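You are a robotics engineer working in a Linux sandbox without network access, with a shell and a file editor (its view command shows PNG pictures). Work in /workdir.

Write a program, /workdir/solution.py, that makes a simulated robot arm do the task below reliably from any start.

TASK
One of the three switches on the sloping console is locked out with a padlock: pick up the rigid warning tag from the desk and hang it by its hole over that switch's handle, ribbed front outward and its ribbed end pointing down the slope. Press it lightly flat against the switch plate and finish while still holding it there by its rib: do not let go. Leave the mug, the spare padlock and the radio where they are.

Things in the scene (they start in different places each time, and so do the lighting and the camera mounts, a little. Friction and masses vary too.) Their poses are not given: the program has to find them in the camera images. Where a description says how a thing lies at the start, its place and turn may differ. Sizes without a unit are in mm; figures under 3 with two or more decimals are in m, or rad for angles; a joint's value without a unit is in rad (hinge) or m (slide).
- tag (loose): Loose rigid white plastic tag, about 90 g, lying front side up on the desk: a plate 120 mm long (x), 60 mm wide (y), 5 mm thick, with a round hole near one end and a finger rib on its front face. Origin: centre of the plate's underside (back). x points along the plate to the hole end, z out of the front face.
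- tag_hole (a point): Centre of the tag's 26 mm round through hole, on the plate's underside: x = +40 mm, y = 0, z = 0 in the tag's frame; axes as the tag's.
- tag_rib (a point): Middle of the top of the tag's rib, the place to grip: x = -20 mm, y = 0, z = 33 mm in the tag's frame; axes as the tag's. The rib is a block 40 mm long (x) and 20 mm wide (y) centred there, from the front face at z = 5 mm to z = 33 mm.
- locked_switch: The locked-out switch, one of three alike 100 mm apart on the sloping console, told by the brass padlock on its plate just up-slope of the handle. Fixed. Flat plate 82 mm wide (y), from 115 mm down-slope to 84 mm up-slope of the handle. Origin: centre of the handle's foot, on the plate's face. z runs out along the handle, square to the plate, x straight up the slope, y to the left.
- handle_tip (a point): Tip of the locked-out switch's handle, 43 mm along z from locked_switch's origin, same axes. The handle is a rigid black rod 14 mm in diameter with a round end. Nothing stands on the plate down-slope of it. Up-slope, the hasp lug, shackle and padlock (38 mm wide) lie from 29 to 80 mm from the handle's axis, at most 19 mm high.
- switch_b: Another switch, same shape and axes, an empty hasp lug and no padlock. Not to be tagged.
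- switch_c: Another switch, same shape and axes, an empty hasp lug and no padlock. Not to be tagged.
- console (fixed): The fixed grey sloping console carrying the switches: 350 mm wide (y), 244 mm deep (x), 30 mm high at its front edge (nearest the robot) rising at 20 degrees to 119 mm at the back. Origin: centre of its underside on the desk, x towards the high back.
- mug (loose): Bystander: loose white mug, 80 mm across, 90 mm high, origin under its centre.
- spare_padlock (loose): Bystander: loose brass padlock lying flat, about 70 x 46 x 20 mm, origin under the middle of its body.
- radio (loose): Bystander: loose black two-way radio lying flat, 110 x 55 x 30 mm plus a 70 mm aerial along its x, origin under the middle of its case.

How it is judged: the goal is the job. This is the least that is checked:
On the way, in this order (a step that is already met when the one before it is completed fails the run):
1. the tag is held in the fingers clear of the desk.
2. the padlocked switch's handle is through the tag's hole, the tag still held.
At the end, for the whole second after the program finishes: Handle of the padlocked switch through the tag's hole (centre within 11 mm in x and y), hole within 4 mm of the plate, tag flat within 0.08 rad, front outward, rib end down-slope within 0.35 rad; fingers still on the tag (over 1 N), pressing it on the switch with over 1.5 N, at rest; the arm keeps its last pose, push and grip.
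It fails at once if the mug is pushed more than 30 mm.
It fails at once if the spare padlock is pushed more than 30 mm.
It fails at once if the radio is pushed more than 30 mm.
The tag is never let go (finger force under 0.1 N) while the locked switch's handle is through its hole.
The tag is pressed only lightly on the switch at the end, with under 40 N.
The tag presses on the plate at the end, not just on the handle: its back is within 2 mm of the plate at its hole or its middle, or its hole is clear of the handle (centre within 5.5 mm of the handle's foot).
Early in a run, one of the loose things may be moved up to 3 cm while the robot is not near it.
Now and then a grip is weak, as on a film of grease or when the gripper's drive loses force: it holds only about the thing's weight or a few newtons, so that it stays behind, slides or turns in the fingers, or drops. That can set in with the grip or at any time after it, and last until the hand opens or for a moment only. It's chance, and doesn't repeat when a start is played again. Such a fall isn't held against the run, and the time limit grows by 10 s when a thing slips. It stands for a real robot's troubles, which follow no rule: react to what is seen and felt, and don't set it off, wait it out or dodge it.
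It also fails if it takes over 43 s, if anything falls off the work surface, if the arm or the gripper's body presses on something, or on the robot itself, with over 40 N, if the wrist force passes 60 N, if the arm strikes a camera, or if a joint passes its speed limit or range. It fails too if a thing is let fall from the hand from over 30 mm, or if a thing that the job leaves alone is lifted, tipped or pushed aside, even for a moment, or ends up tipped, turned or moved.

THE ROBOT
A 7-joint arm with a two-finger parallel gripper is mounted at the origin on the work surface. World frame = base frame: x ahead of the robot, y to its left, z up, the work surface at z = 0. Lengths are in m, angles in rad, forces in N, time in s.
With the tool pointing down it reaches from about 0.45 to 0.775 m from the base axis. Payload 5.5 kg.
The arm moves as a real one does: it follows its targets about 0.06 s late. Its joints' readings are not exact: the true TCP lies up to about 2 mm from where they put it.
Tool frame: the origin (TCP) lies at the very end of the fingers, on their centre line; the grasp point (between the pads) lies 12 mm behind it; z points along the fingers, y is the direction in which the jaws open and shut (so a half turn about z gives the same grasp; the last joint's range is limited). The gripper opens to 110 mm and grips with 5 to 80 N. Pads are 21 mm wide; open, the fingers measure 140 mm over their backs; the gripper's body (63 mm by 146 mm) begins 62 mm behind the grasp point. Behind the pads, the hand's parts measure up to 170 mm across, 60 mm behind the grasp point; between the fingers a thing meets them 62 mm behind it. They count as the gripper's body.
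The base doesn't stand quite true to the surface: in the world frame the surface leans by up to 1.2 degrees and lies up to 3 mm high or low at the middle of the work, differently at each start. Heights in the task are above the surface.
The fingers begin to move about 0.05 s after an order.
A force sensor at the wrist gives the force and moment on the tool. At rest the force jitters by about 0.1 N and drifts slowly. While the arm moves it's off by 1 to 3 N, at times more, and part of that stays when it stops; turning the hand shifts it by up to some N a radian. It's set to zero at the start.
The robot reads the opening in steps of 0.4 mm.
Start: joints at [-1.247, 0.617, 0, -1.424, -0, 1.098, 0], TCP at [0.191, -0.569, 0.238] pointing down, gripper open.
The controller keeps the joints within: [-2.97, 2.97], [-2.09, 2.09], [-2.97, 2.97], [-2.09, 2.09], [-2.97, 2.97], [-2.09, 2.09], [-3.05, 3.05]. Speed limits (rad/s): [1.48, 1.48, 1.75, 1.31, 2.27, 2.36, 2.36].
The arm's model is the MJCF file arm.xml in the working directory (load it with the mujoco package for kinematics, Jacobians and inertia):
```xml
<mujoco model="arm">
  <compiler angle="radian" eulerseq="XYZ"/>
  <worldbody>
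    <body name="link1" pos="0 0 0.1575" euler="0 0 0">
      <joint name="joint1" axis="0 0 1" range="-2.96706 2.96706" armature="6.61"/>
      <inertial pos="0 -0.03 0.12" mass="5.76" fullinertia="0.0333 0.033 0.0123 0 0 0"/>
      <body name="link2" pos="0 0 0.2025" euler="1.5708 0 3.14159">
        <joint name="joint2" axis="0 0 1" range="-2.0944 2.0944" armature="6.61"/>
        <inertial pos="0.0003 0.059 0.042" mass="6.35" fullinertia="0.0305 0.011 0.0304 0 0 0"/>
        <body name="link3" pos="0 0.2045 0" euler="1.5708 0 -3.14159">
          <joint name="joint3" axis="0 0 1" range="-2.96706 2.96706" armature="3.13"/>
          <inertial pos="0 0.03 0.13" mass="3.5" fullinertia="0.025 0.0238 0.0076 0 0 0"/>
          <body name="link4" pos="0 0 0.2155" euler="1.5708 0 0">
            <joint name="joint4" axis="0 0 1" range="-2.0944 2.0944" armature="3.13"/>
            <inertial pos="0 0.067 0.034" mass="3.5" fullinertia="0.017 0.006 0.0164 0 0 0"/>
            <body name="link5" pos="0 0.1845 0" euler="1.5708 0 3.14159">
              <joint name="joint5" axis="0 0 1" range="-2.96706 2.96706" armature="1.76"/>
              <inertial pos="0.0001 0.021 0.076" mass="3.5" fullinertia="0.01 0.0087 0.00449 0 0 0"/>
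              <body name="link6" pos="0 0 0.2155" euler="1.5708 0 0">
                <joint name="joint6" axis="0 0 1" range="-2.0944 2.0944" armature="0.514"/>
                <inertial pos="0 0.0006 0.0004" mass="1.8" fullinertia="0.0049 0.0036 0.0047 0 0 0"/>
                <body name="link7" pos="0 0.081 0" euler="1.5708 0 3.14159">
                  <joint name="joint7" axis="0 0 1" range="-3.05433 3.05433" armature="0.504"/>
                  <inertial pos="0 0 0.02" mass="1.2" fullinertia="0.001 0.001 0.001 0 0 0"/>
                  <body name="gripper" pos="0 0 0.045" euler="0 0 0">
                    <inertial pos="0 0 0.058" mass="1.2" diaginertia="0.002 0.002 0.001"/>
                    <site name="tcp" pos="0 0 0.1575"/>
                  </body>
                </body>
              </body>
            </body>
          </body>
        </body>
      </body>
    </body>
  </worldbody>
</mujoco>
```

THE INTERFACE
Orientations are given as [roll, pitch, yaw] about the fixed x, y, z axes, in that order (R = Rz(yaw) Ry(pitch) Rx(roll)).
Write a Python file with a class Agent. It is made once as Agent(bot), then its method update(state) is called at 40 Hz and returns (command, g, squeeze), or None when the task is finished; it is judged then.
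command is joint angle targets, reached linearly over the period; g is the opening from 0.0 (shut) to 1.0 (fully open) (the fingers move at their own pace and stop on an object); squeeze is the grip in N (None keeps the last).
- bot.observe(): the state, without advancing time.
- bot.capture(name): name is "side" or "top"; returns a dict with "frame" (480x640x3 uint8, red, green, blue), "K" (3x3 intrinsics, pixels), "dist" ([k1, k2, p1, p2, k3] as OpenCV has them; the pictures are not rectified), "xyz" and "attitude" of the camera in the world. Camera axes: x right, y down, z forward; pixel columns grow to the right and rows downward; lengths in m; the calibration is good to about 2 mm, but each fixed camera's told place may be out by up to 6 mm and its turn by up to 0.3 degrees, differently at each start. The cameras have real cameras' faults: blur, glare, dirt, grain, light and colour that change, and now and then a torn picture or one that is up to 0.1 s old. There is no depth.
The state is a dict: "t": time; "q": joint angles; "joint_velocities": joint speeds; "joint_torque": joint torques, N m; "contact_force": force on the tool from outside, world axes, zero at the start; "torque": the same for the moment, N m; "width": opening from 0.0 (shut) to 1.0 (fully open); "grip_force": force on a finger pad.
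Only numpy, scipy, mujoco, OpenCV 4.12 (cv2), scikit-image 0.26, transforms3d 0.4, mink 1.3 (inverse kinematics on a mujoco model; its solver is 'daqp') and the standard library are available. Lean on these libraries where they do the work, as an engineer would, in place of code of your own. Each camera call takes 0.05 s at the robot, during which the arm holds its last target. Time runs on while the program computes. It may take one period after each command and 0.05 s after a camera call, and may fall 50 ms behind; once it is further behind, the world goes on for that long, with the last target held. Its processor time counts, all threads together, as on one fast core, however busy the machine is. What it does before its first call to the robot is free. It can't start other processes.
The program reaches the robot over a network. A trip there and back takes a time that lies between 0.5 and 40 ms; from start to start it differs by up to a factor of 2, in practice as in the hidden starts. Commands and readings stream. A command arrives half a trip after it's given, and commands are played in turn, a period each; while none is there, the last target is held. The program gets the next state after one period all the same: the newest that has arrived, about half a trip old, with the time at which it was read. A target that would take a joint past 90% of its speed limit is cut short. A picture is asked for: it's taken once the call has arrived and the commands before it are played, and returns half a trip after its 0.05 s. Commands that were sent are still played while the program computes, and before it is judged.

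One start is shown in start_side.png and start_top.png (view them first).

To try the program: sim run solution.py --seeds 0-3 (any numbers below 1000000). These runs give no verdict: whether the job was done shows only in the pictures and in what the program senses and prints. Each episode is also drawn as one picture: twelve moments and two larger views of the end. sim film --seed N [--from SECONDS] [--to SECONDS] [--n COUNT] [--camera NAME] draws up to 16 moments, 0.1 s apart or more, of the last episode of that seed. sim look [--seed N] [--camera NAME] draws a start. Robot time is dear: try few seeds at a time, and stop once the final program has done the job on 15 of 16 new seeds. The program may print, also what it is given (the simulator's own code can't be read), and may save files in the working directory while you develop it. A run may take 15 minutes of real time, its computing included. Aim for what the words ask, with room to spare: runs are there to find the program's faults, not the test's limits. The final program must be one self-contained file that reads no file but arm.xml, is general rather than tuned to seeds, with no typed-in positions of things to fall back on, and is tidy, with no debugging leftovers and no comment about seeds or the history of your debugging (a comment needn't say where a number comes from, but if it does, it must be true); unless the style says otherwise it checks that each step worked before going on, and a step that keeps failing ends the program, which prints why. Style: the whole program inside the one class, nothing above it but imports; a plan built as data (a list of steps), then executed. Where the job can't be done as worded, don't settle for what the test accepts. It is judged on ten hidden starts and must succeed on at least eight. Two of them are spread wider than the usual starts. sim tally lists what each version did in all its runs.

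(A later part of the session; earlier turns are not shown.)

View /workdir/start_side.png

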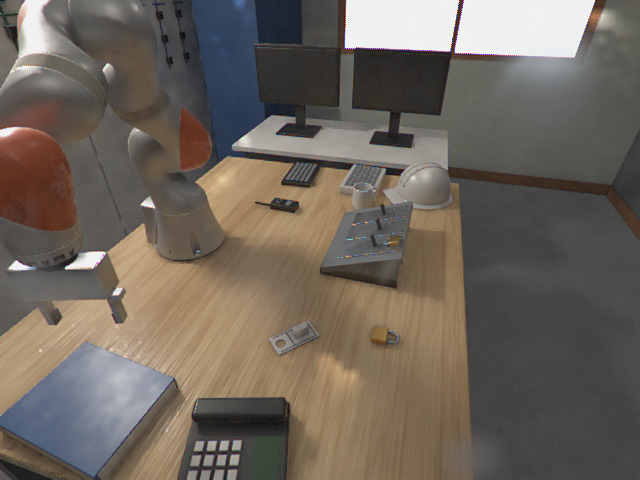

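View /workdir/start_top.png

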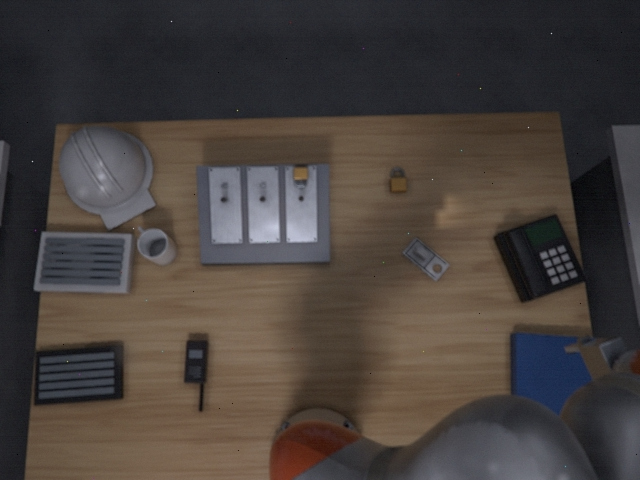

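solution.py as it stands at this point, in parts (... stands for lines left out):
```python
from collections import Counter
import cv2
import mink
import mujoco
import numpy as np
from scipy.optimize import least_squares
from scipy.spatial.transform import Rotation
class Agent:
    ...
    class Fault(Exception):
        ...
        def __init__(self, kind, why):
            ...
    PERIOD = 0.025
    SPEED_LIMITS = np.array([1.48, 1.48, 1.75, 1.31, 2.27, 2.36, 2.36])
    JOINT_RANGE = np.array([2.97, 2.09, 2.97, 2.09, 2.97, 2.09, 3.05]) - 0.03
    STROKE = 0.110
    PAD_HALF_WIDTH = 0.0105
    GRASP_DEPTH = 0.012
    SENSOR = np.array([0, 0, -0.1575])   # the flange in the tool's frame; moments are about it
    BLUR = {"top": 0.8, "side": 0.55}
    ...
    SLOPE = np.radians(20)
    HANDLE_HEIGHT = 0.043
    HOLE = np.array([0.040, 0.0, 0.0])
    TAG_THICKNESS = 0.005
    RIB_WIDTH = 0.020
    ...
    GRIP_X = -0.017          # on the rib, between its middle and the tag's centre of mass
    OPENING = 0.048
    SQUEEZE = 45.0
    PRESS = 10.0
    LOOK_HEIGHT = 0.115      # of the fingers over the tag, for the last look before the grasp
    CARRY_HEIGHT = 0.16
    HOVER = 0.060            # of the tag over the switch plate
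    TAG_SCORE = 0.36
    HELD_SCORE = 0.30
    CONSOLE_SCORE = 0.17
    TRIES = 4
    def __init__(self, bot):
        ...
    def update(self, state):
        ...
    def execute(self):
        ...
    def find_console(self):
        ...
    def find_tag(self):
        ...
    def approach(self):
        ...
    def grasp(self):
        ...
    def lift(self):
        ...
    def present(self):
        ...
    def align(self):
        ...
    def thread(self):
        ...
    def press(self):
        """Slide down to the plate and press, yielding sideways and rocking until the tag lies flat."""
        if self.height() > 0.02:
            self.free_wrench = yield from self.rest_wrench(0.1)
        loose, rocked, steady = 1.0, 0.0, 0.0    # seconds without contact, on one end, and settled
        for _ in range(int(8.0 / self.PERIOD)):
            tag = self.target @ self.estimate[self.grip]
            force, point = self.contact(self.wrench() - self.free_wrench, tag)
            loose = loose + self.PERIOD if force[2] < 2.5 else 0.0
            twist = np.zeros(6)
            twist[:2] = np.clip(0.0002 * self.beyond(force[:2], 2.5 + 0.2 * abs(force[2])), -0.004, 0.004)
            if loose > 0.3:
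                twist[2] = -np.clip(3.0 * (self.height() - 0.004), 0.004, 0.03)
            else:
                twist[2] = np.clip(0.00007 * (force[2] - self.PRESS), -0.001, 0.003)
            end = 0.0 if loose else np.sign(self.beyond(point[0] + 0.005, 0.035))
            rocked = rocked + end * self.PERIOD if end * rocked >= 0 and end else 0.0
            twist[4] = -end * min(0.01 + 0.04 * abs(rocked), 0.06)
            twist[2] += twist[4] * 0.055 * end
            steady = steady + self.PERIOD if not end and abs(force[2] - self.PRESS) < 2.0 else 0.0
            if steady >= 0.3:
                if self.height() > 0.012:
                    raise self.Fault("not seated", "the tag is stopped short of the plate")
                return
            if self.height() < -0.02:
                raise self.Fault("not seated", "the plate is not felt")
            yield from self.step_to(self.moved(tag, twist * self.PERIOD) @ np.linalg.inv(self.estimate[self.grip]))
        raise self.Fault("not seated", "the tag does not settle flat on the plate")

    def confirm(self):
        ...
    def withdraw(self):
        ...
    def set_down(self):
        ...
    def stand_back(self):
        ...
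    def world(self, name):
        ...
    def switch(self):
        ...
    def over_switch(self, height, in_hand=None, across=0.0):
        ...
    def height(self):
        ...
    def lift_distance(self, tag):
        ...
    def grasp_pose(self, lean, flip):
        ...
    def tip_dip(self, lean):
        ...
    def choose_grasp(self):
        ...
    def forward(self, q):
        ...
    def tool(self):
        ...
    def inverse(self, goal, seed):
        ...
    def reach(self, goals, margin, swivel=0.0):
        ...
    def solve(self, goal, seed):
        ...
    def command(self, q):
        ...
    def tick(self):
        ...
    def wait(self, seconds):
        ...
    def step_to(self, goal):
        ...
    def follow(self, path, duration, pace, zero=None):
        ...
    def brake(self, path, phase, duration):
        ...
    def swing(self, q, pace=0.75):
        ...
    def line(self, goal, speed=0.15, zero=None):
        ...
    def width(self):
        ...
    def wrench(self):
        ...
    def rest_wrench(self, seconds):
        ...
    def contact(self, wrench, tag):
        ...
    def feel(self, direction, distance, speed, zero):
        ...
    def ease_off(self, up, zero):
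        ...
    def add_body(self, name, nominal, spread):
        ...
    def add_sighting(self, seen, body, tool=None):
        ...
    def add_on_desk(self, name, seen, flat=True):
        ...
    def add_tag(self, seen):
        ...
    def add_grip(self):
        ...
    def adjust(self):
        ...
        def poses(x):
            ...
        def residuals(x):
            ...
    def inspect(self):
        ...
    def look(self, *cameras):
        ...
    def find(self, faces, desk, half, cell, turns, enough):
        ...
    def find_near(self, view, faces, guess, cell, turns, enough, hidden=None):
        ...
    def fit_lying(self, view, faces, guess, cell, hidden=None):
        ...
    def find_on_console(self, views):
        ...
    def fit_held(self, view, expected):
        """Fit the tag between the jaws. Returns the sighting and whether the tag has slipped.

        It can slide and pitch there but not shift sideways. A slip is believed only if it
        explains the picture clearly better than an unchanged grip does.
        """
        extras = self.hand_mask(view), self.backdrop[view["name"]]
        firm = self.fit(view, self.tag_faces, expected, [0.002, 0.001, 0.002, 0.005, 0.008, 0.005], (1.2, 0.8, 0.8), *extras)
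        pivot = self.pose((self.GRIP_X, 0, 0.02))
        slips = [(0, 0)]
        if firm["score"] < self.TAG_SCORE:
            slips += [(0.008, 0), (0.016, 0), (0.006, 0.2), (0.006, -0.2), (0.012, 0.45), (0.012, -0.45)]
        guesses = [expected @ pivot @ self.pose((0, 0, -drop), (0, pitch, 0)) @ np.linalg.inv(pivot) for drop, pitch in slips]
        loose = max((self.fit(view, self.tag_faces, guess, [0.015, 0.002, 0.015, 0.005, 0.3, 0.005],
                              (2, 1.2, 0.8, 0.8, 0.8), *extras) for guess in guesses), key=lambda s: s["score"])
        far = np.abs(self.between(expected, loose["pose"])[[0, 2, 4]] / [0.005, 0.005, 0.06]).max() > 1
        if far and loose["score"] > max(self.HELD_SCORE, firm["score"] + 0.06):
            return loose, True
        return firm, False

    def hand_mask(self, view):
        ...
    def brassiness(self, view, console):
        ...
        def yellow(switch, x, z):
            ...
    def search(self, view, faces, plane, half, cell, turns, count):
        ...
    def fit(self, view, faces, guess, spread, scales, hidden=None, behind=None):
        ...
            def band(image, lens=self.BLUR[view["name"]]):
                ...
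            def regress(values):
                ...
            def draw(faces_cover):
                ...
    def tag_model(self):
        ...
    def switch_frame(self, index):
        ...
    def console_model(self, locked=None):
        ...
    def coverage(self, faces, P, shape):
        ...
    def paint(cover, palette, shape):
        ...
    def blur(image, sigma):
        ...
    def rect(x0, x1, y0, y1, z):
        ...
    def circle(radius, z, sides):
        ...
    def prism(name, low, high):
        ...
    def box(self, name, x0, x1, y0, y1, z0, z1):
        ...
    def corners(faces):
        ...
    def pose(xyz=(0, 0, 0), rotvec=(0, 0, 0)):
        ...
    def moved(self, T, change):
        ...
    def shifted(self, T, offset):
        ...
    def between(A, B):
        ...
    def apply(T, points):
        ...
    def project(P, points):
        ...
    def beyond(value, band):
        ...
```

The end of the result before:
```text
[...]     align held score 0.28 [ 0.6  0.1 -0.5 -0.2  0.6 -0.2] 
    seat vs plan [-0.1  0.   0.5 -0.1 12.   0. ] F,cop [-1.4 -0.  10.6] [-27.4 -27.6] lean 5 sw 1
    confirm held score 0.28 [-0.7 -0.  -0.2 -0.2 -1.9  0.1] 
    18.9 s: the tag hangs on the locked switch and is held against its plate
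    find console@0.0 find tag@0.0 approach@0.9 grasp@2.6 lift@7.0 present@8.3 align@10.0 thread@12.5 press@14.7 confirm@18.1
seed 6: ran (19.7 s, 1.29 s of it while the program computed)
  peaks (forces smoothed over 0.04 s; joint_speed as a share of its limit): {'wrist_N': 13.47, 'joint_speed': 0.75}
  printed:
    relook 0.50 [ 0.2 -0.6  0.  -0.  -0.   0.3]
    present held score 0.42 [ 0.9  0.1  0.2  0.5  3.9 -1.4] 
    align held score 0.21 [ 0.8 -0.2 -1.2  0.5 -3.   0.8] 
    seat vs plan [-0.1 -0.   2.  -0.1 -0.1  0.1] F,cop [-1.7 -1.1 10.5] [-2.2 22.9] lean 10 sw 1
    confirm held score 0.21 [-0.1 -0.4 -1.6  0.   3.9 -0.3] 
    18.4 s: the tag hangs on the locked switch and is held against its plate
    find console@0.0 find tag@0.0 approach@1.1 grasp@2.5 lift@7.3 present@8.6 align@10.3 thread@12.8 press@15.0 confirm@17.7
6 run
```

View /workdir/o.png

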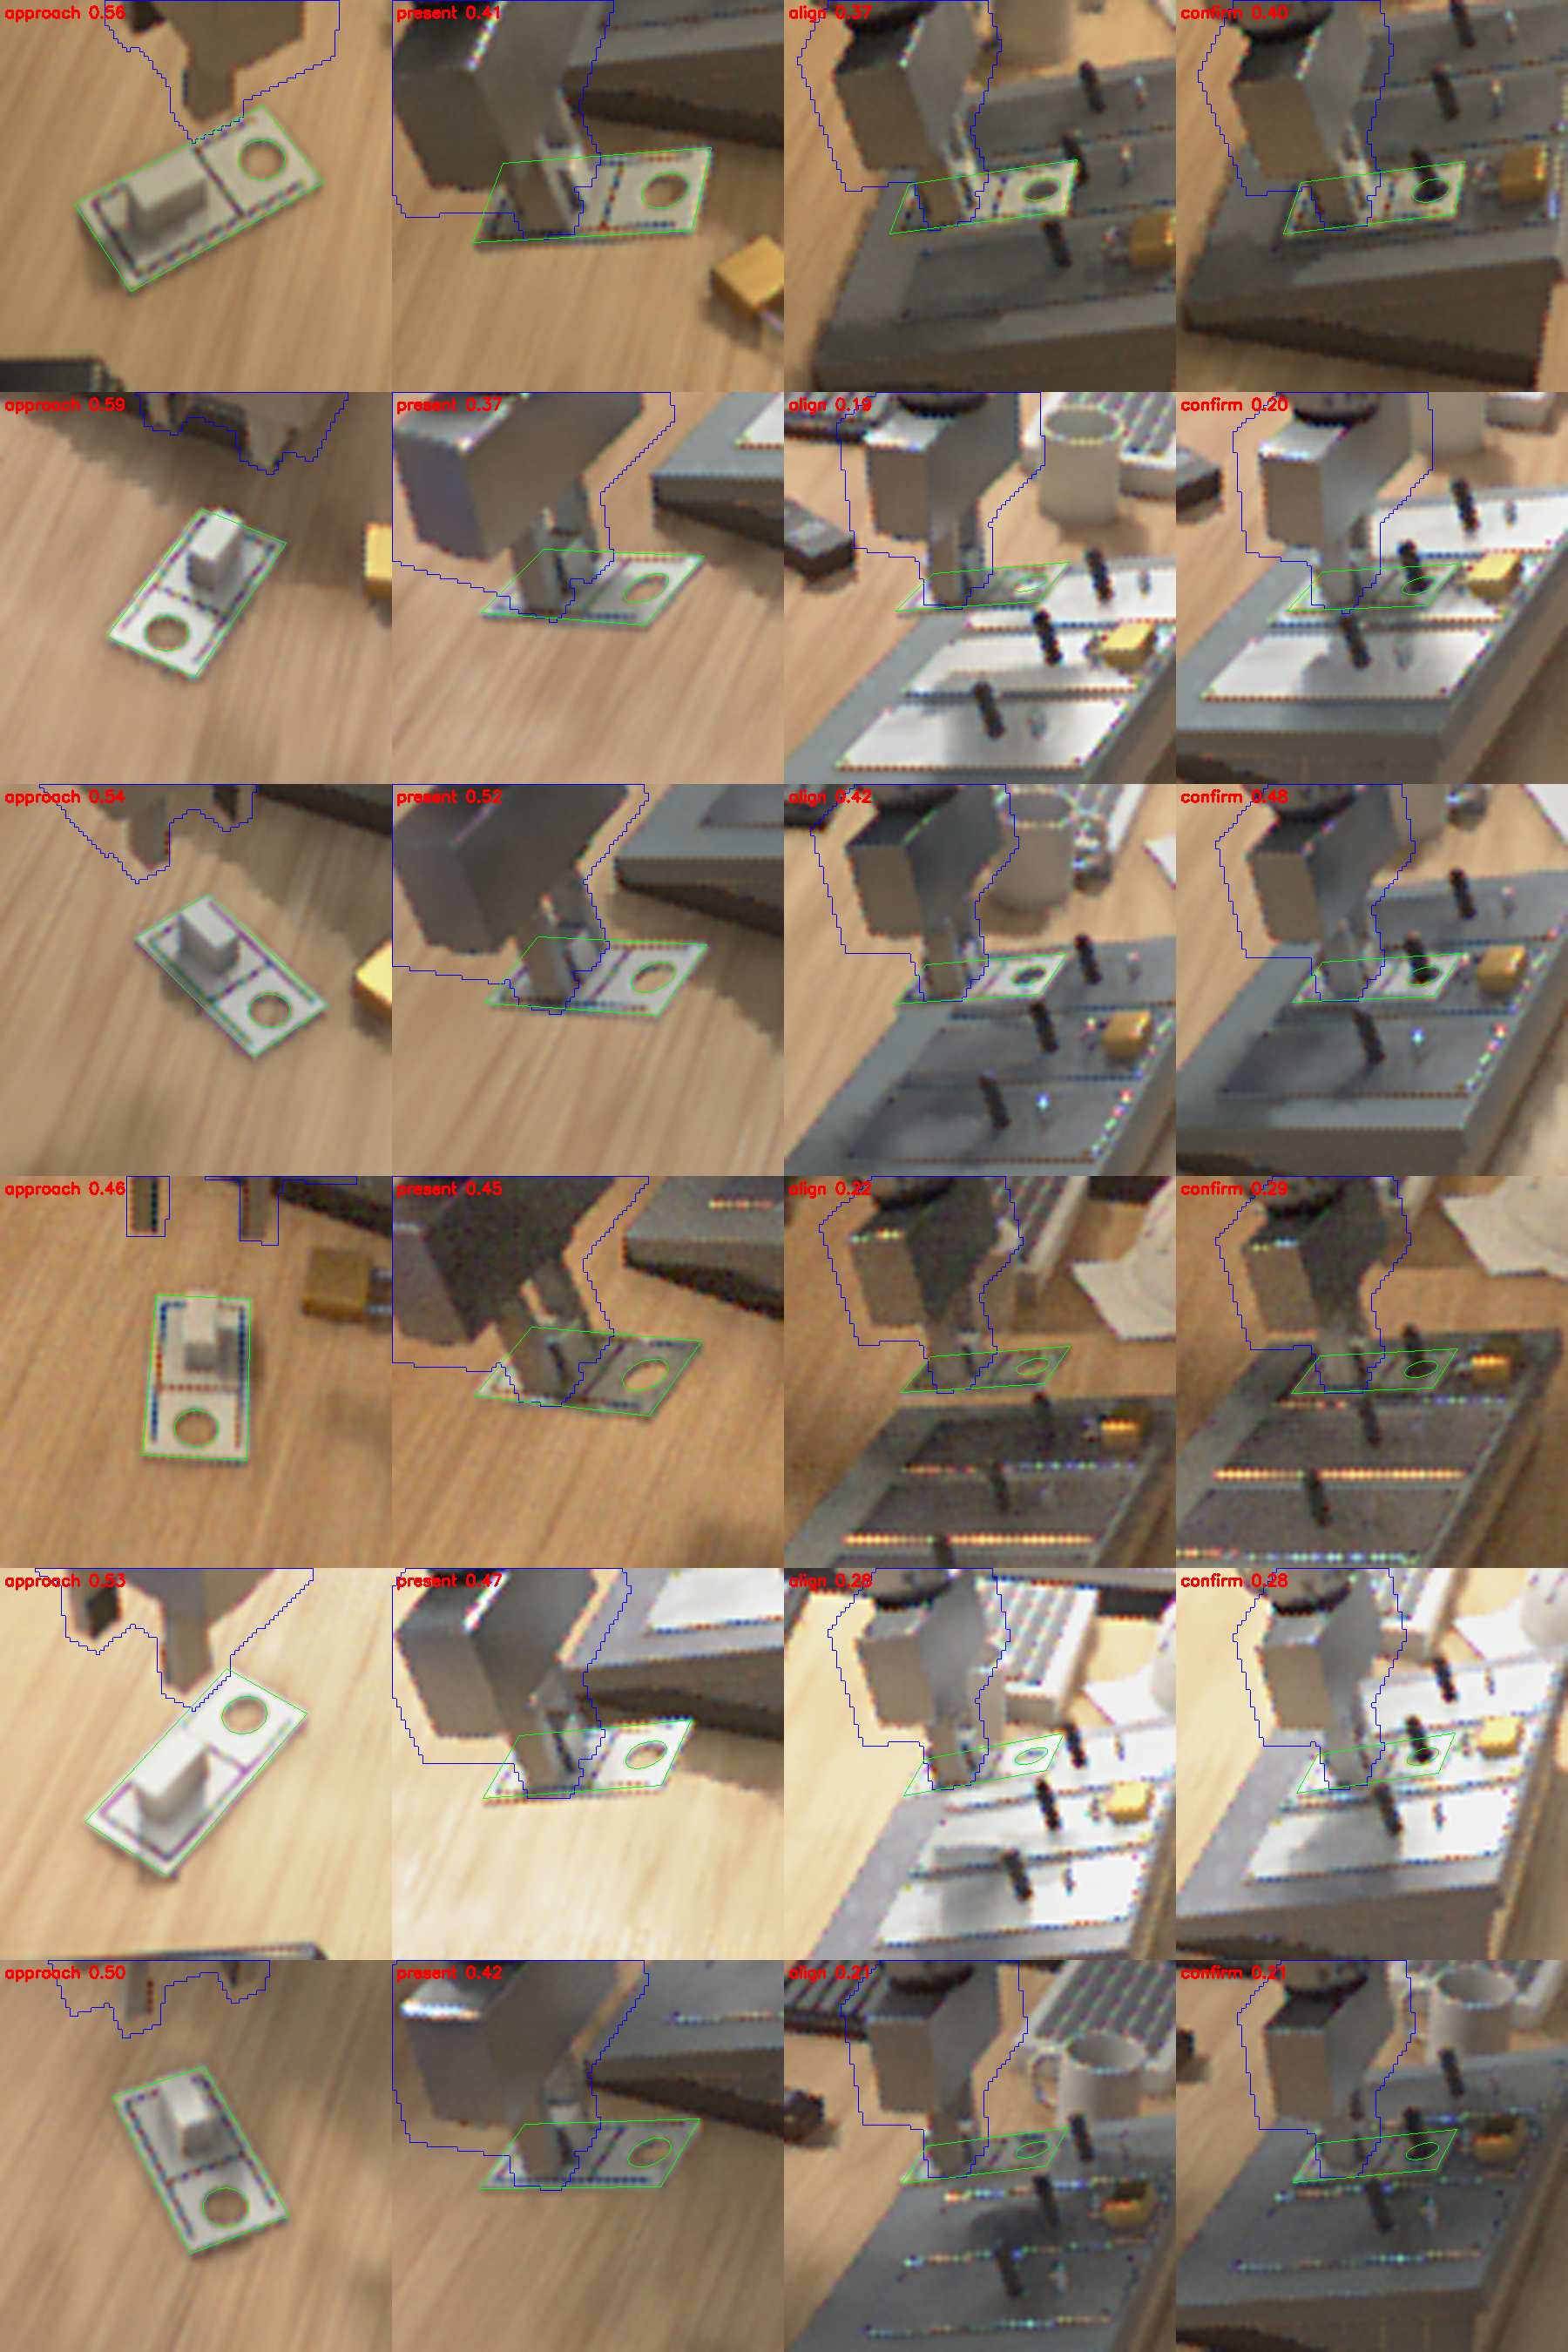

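```bash
cd /workdir; python3 - <<'E'
s=open('solution.py').read()
s=s.replace("(self.height() - 0.004), 0.004, 0.03)","(self.height() - 0.0055), 0.004, 0.03)")
s=s.replace("[0.002, 0.001, 0.002, 0.005, 0.008, 0.005], (1.2, 0.8, 0.8), *extras)","[0.003, 0.002, 0.003, 0.005, 0.008, 0.005],\n                        (1.6, 1.2, 0.8, 0.8), *extras)")
open('solution.py','w').write(s)
E
cat > inj.py <<'E'

Logged=Agent
class Agent(Logged):
    done=False
    def before(s,n):
        yield from super().before(n)
        if MODE[0]=='aim' and n=='thread' and not s.done:
            s.done=True; yield from s.line(s.shifted(s.target,s.switch()[:3,:2]@np.array(MODE[1:])))
    def contact(s,w,tag):
        r=super().contact(w,tag)
        if s.cur=='thread': print('contact',r[0],r[1]*1e3,'h',s.height()*1e3)
        return r
    def update(s,st):
        r=super().update(st)
        if r and MODE[0]=='drop' and s.cur==MODE[1]:
            s.n=getattr(s,'n',0)+1
            if MODE[2]<=s.n<MODE[2]+MODE[3]: r=(r[0],MODE[4]/110,r[2])
        return r
E
cat > mk.sh <<'E'
(cat solution.py hooks.py; echo "MODE=$2"; cat inj.py) > $1
E
sh mk.sh d1.py "('aim',0.006,0.008)"; sh mk.sh d2.py "('aim',-0.015,-0.010)"; sh mk.sh d3.py "('drop','align',45,8,30)"; sh mk.sh d4.py "('drop','thread',5,8,30)"
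for p in "d1.py 7" "d2.py 8" "d3.py 9" "d4.py 10"; do set -- $p; sim run $1 --seeds $2; done
```

```text
seed 7: ran (21.47 s, 1.17 s of it while the program computed)
  peaks (forces smoothed over 0.04 s; joint_speed as a share of its limit): {'wrist_N': 8.81, 'joint_speed': 0.75}
  printed:
    relook 0.50 [ 1.  -0.7 -0.   0.  -0.   1.6]
    present held score 0.30 [ 0.7 -1.  -0.   0.5  6.  -0.6] 
    align held score 0.30 [-1.1 -0.9 -2.4 -0.2  5.6 -0.2] 
    contact [-1.  -2.5  2.3] [ -6.7 -49.3] h 47.99787875759766
    seat vs plan [ 3.5  2.5  1.5 -0.  -2.   0.1] F,cop [-0.9 -1.   9.4] [ 1.3 28.5] lean 25 sw 2
    confirm held score 0.36 [-2.   0.  -0.4  0.2 -2.1 -0.6] 
    20.2 s: the tag hangs on the locked switch and is held against its plate
    find console@0.0 find tag@0.0 approach@1.0 grasp@2.5 lift@7.6 present@8.9 align@10.2 thread@12.3 press@16.3 confirm@19.6
seed 7 drawn, picture: /workdir/pics/film_29_7.png
1 run
seed 8: stopped at 43.00 s: out of time (43.0 s, 2.05 s of it while the program computed)
  peaks (forces smoothed over 0.04 s; joint_speed as a share of its limit): {'wrist_N': 21.59, 'joint_speed': 0.75}
  printed:
    relook 0.48 [ -4.   15.2   0.   -0.    0.  -15.5]
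    present held score 0.33 [-11.5  -0.3  -3.6   0.3   5.1   0.5] SLIP
    10.9 s, present: the tag has slipped in the fingers
    relook 0.49 [  0.3   0.2   0.   -0.    0.  -16.2]
    present held score 0.32 [-8.2 -2.8 -1.1  0.7  0.9 -0.8] 
    align held score 0.30 [-0.6 -0.8 -0.7  0.2  4.2 -1. ] 
    contact [-1.  -0.3  5.1] [29.5 14.5] h 48.00000062285467
    contact [-2.5  0.3  1.5] [-35.9 -28. ] h 48.00000231124448
    find console@0.0 find tag@0.0 approach@1.1 grasp@2.8 lift@7.2 present@8.5 set down@10.9 stand back@16.7 find tag@18.9 approach@18.9 grasp@20.7 lift@25.1 present@26.4 align@28.8 thread@31.3 press@37.9
    seat vs plan [-31.6   5.1  -1.   -0.   20.6   0. ] F,cop [-0.5 -0.7 10.5] [-25.5  17.4] lean 20 sw 1
    confirm held score 0.17 [-1.5 -0.  -1.7  0.1  0.7 -0.1] 
seed 8 drawn, picture: /workdir/pics/film_30_8.png
1 run
seed 9: ran (17.75 s, 1.43 s of it while the program computed)
  peaks (forces smoothed over 0.04 s; joint_speed as a share of its limit): {'wrist_N': 15.77, 'joint_speed': 0.74}
  printed:
    relook 0.57 [-0.3  0.3  0.   0.  -0.  -1.3]
    present held score 0.57 [ 5.2  1.7  2.8  1.   2.4 -1.5] 
    11.0 s, align: the tag has left the fingers
    13.7 s, find tag: no tag lying front side up is in the pictures
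    14.4 s, find tag: no tag lying front side up is in the pictures
    15.2 s, find tag: no tag lying front side up is in the pictures
    15.9 s, find tag: no tag lying front side up is in the pictures
    Giving up at 'find tag': no tag lying front side up is in the pictures
    find console@0.0 find tag@0.0 approach@1.0 grasp@2.1 lift@5.9 present@7.2 align@9.3 stand back@11.0 find tag@13.7 stand back@13.7 find tag@14.4 stand back@14.4 find tag@15.1 stand back@15.2 find tag@15.8
seed 9 drawn, picture: /workdir/pics/film_31_9.png
1 run
seed 10: stopped at 43.00 s: out of time (43.0 s, 1.73 s of it while the program computed)
  peaks (forces smoothed over 0.04 s; joint_speed as a share of its limit): {'wrist_N': 19.85, 'joint_speed': 0.75}
  printed:
    relook 0.58 [-0.2  0.2  0.   0.  -0.  -0.2]
    present held score 0.00 [-2.2 -1.2  0.9  0.1 -0.5 -0.5] 
    11.8 s, present: the tag is not seen where the fingers should have it
    relook 0.59 [-0.2  0.3  0.  -0.  -0.  -0.5]
    present held score 0.00 [-3.  -1.4  0.7  0.2 -2.3 -0.1] 
    29.9 s, present: the tag is not seen where the fingers should have it
    relook 0.60 [-0.1  0.1  0.   0.   0.  -1.5]
    find console@0.0 find tag@0.0 approach@0.9 grasp@3.7 lift@7.6 present@8.9 set down@11.8 stand back@18.0 find tag@19.9 approach@20.0 grasp@21.4 lift@25.7 present@27.0 set down@29.9 stand back@36.1 find tag@38.0 approach@38.0 grasp@39.5
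seed 10 drawn, picture: /workdir/pics/film_32_10.png
1 run
```

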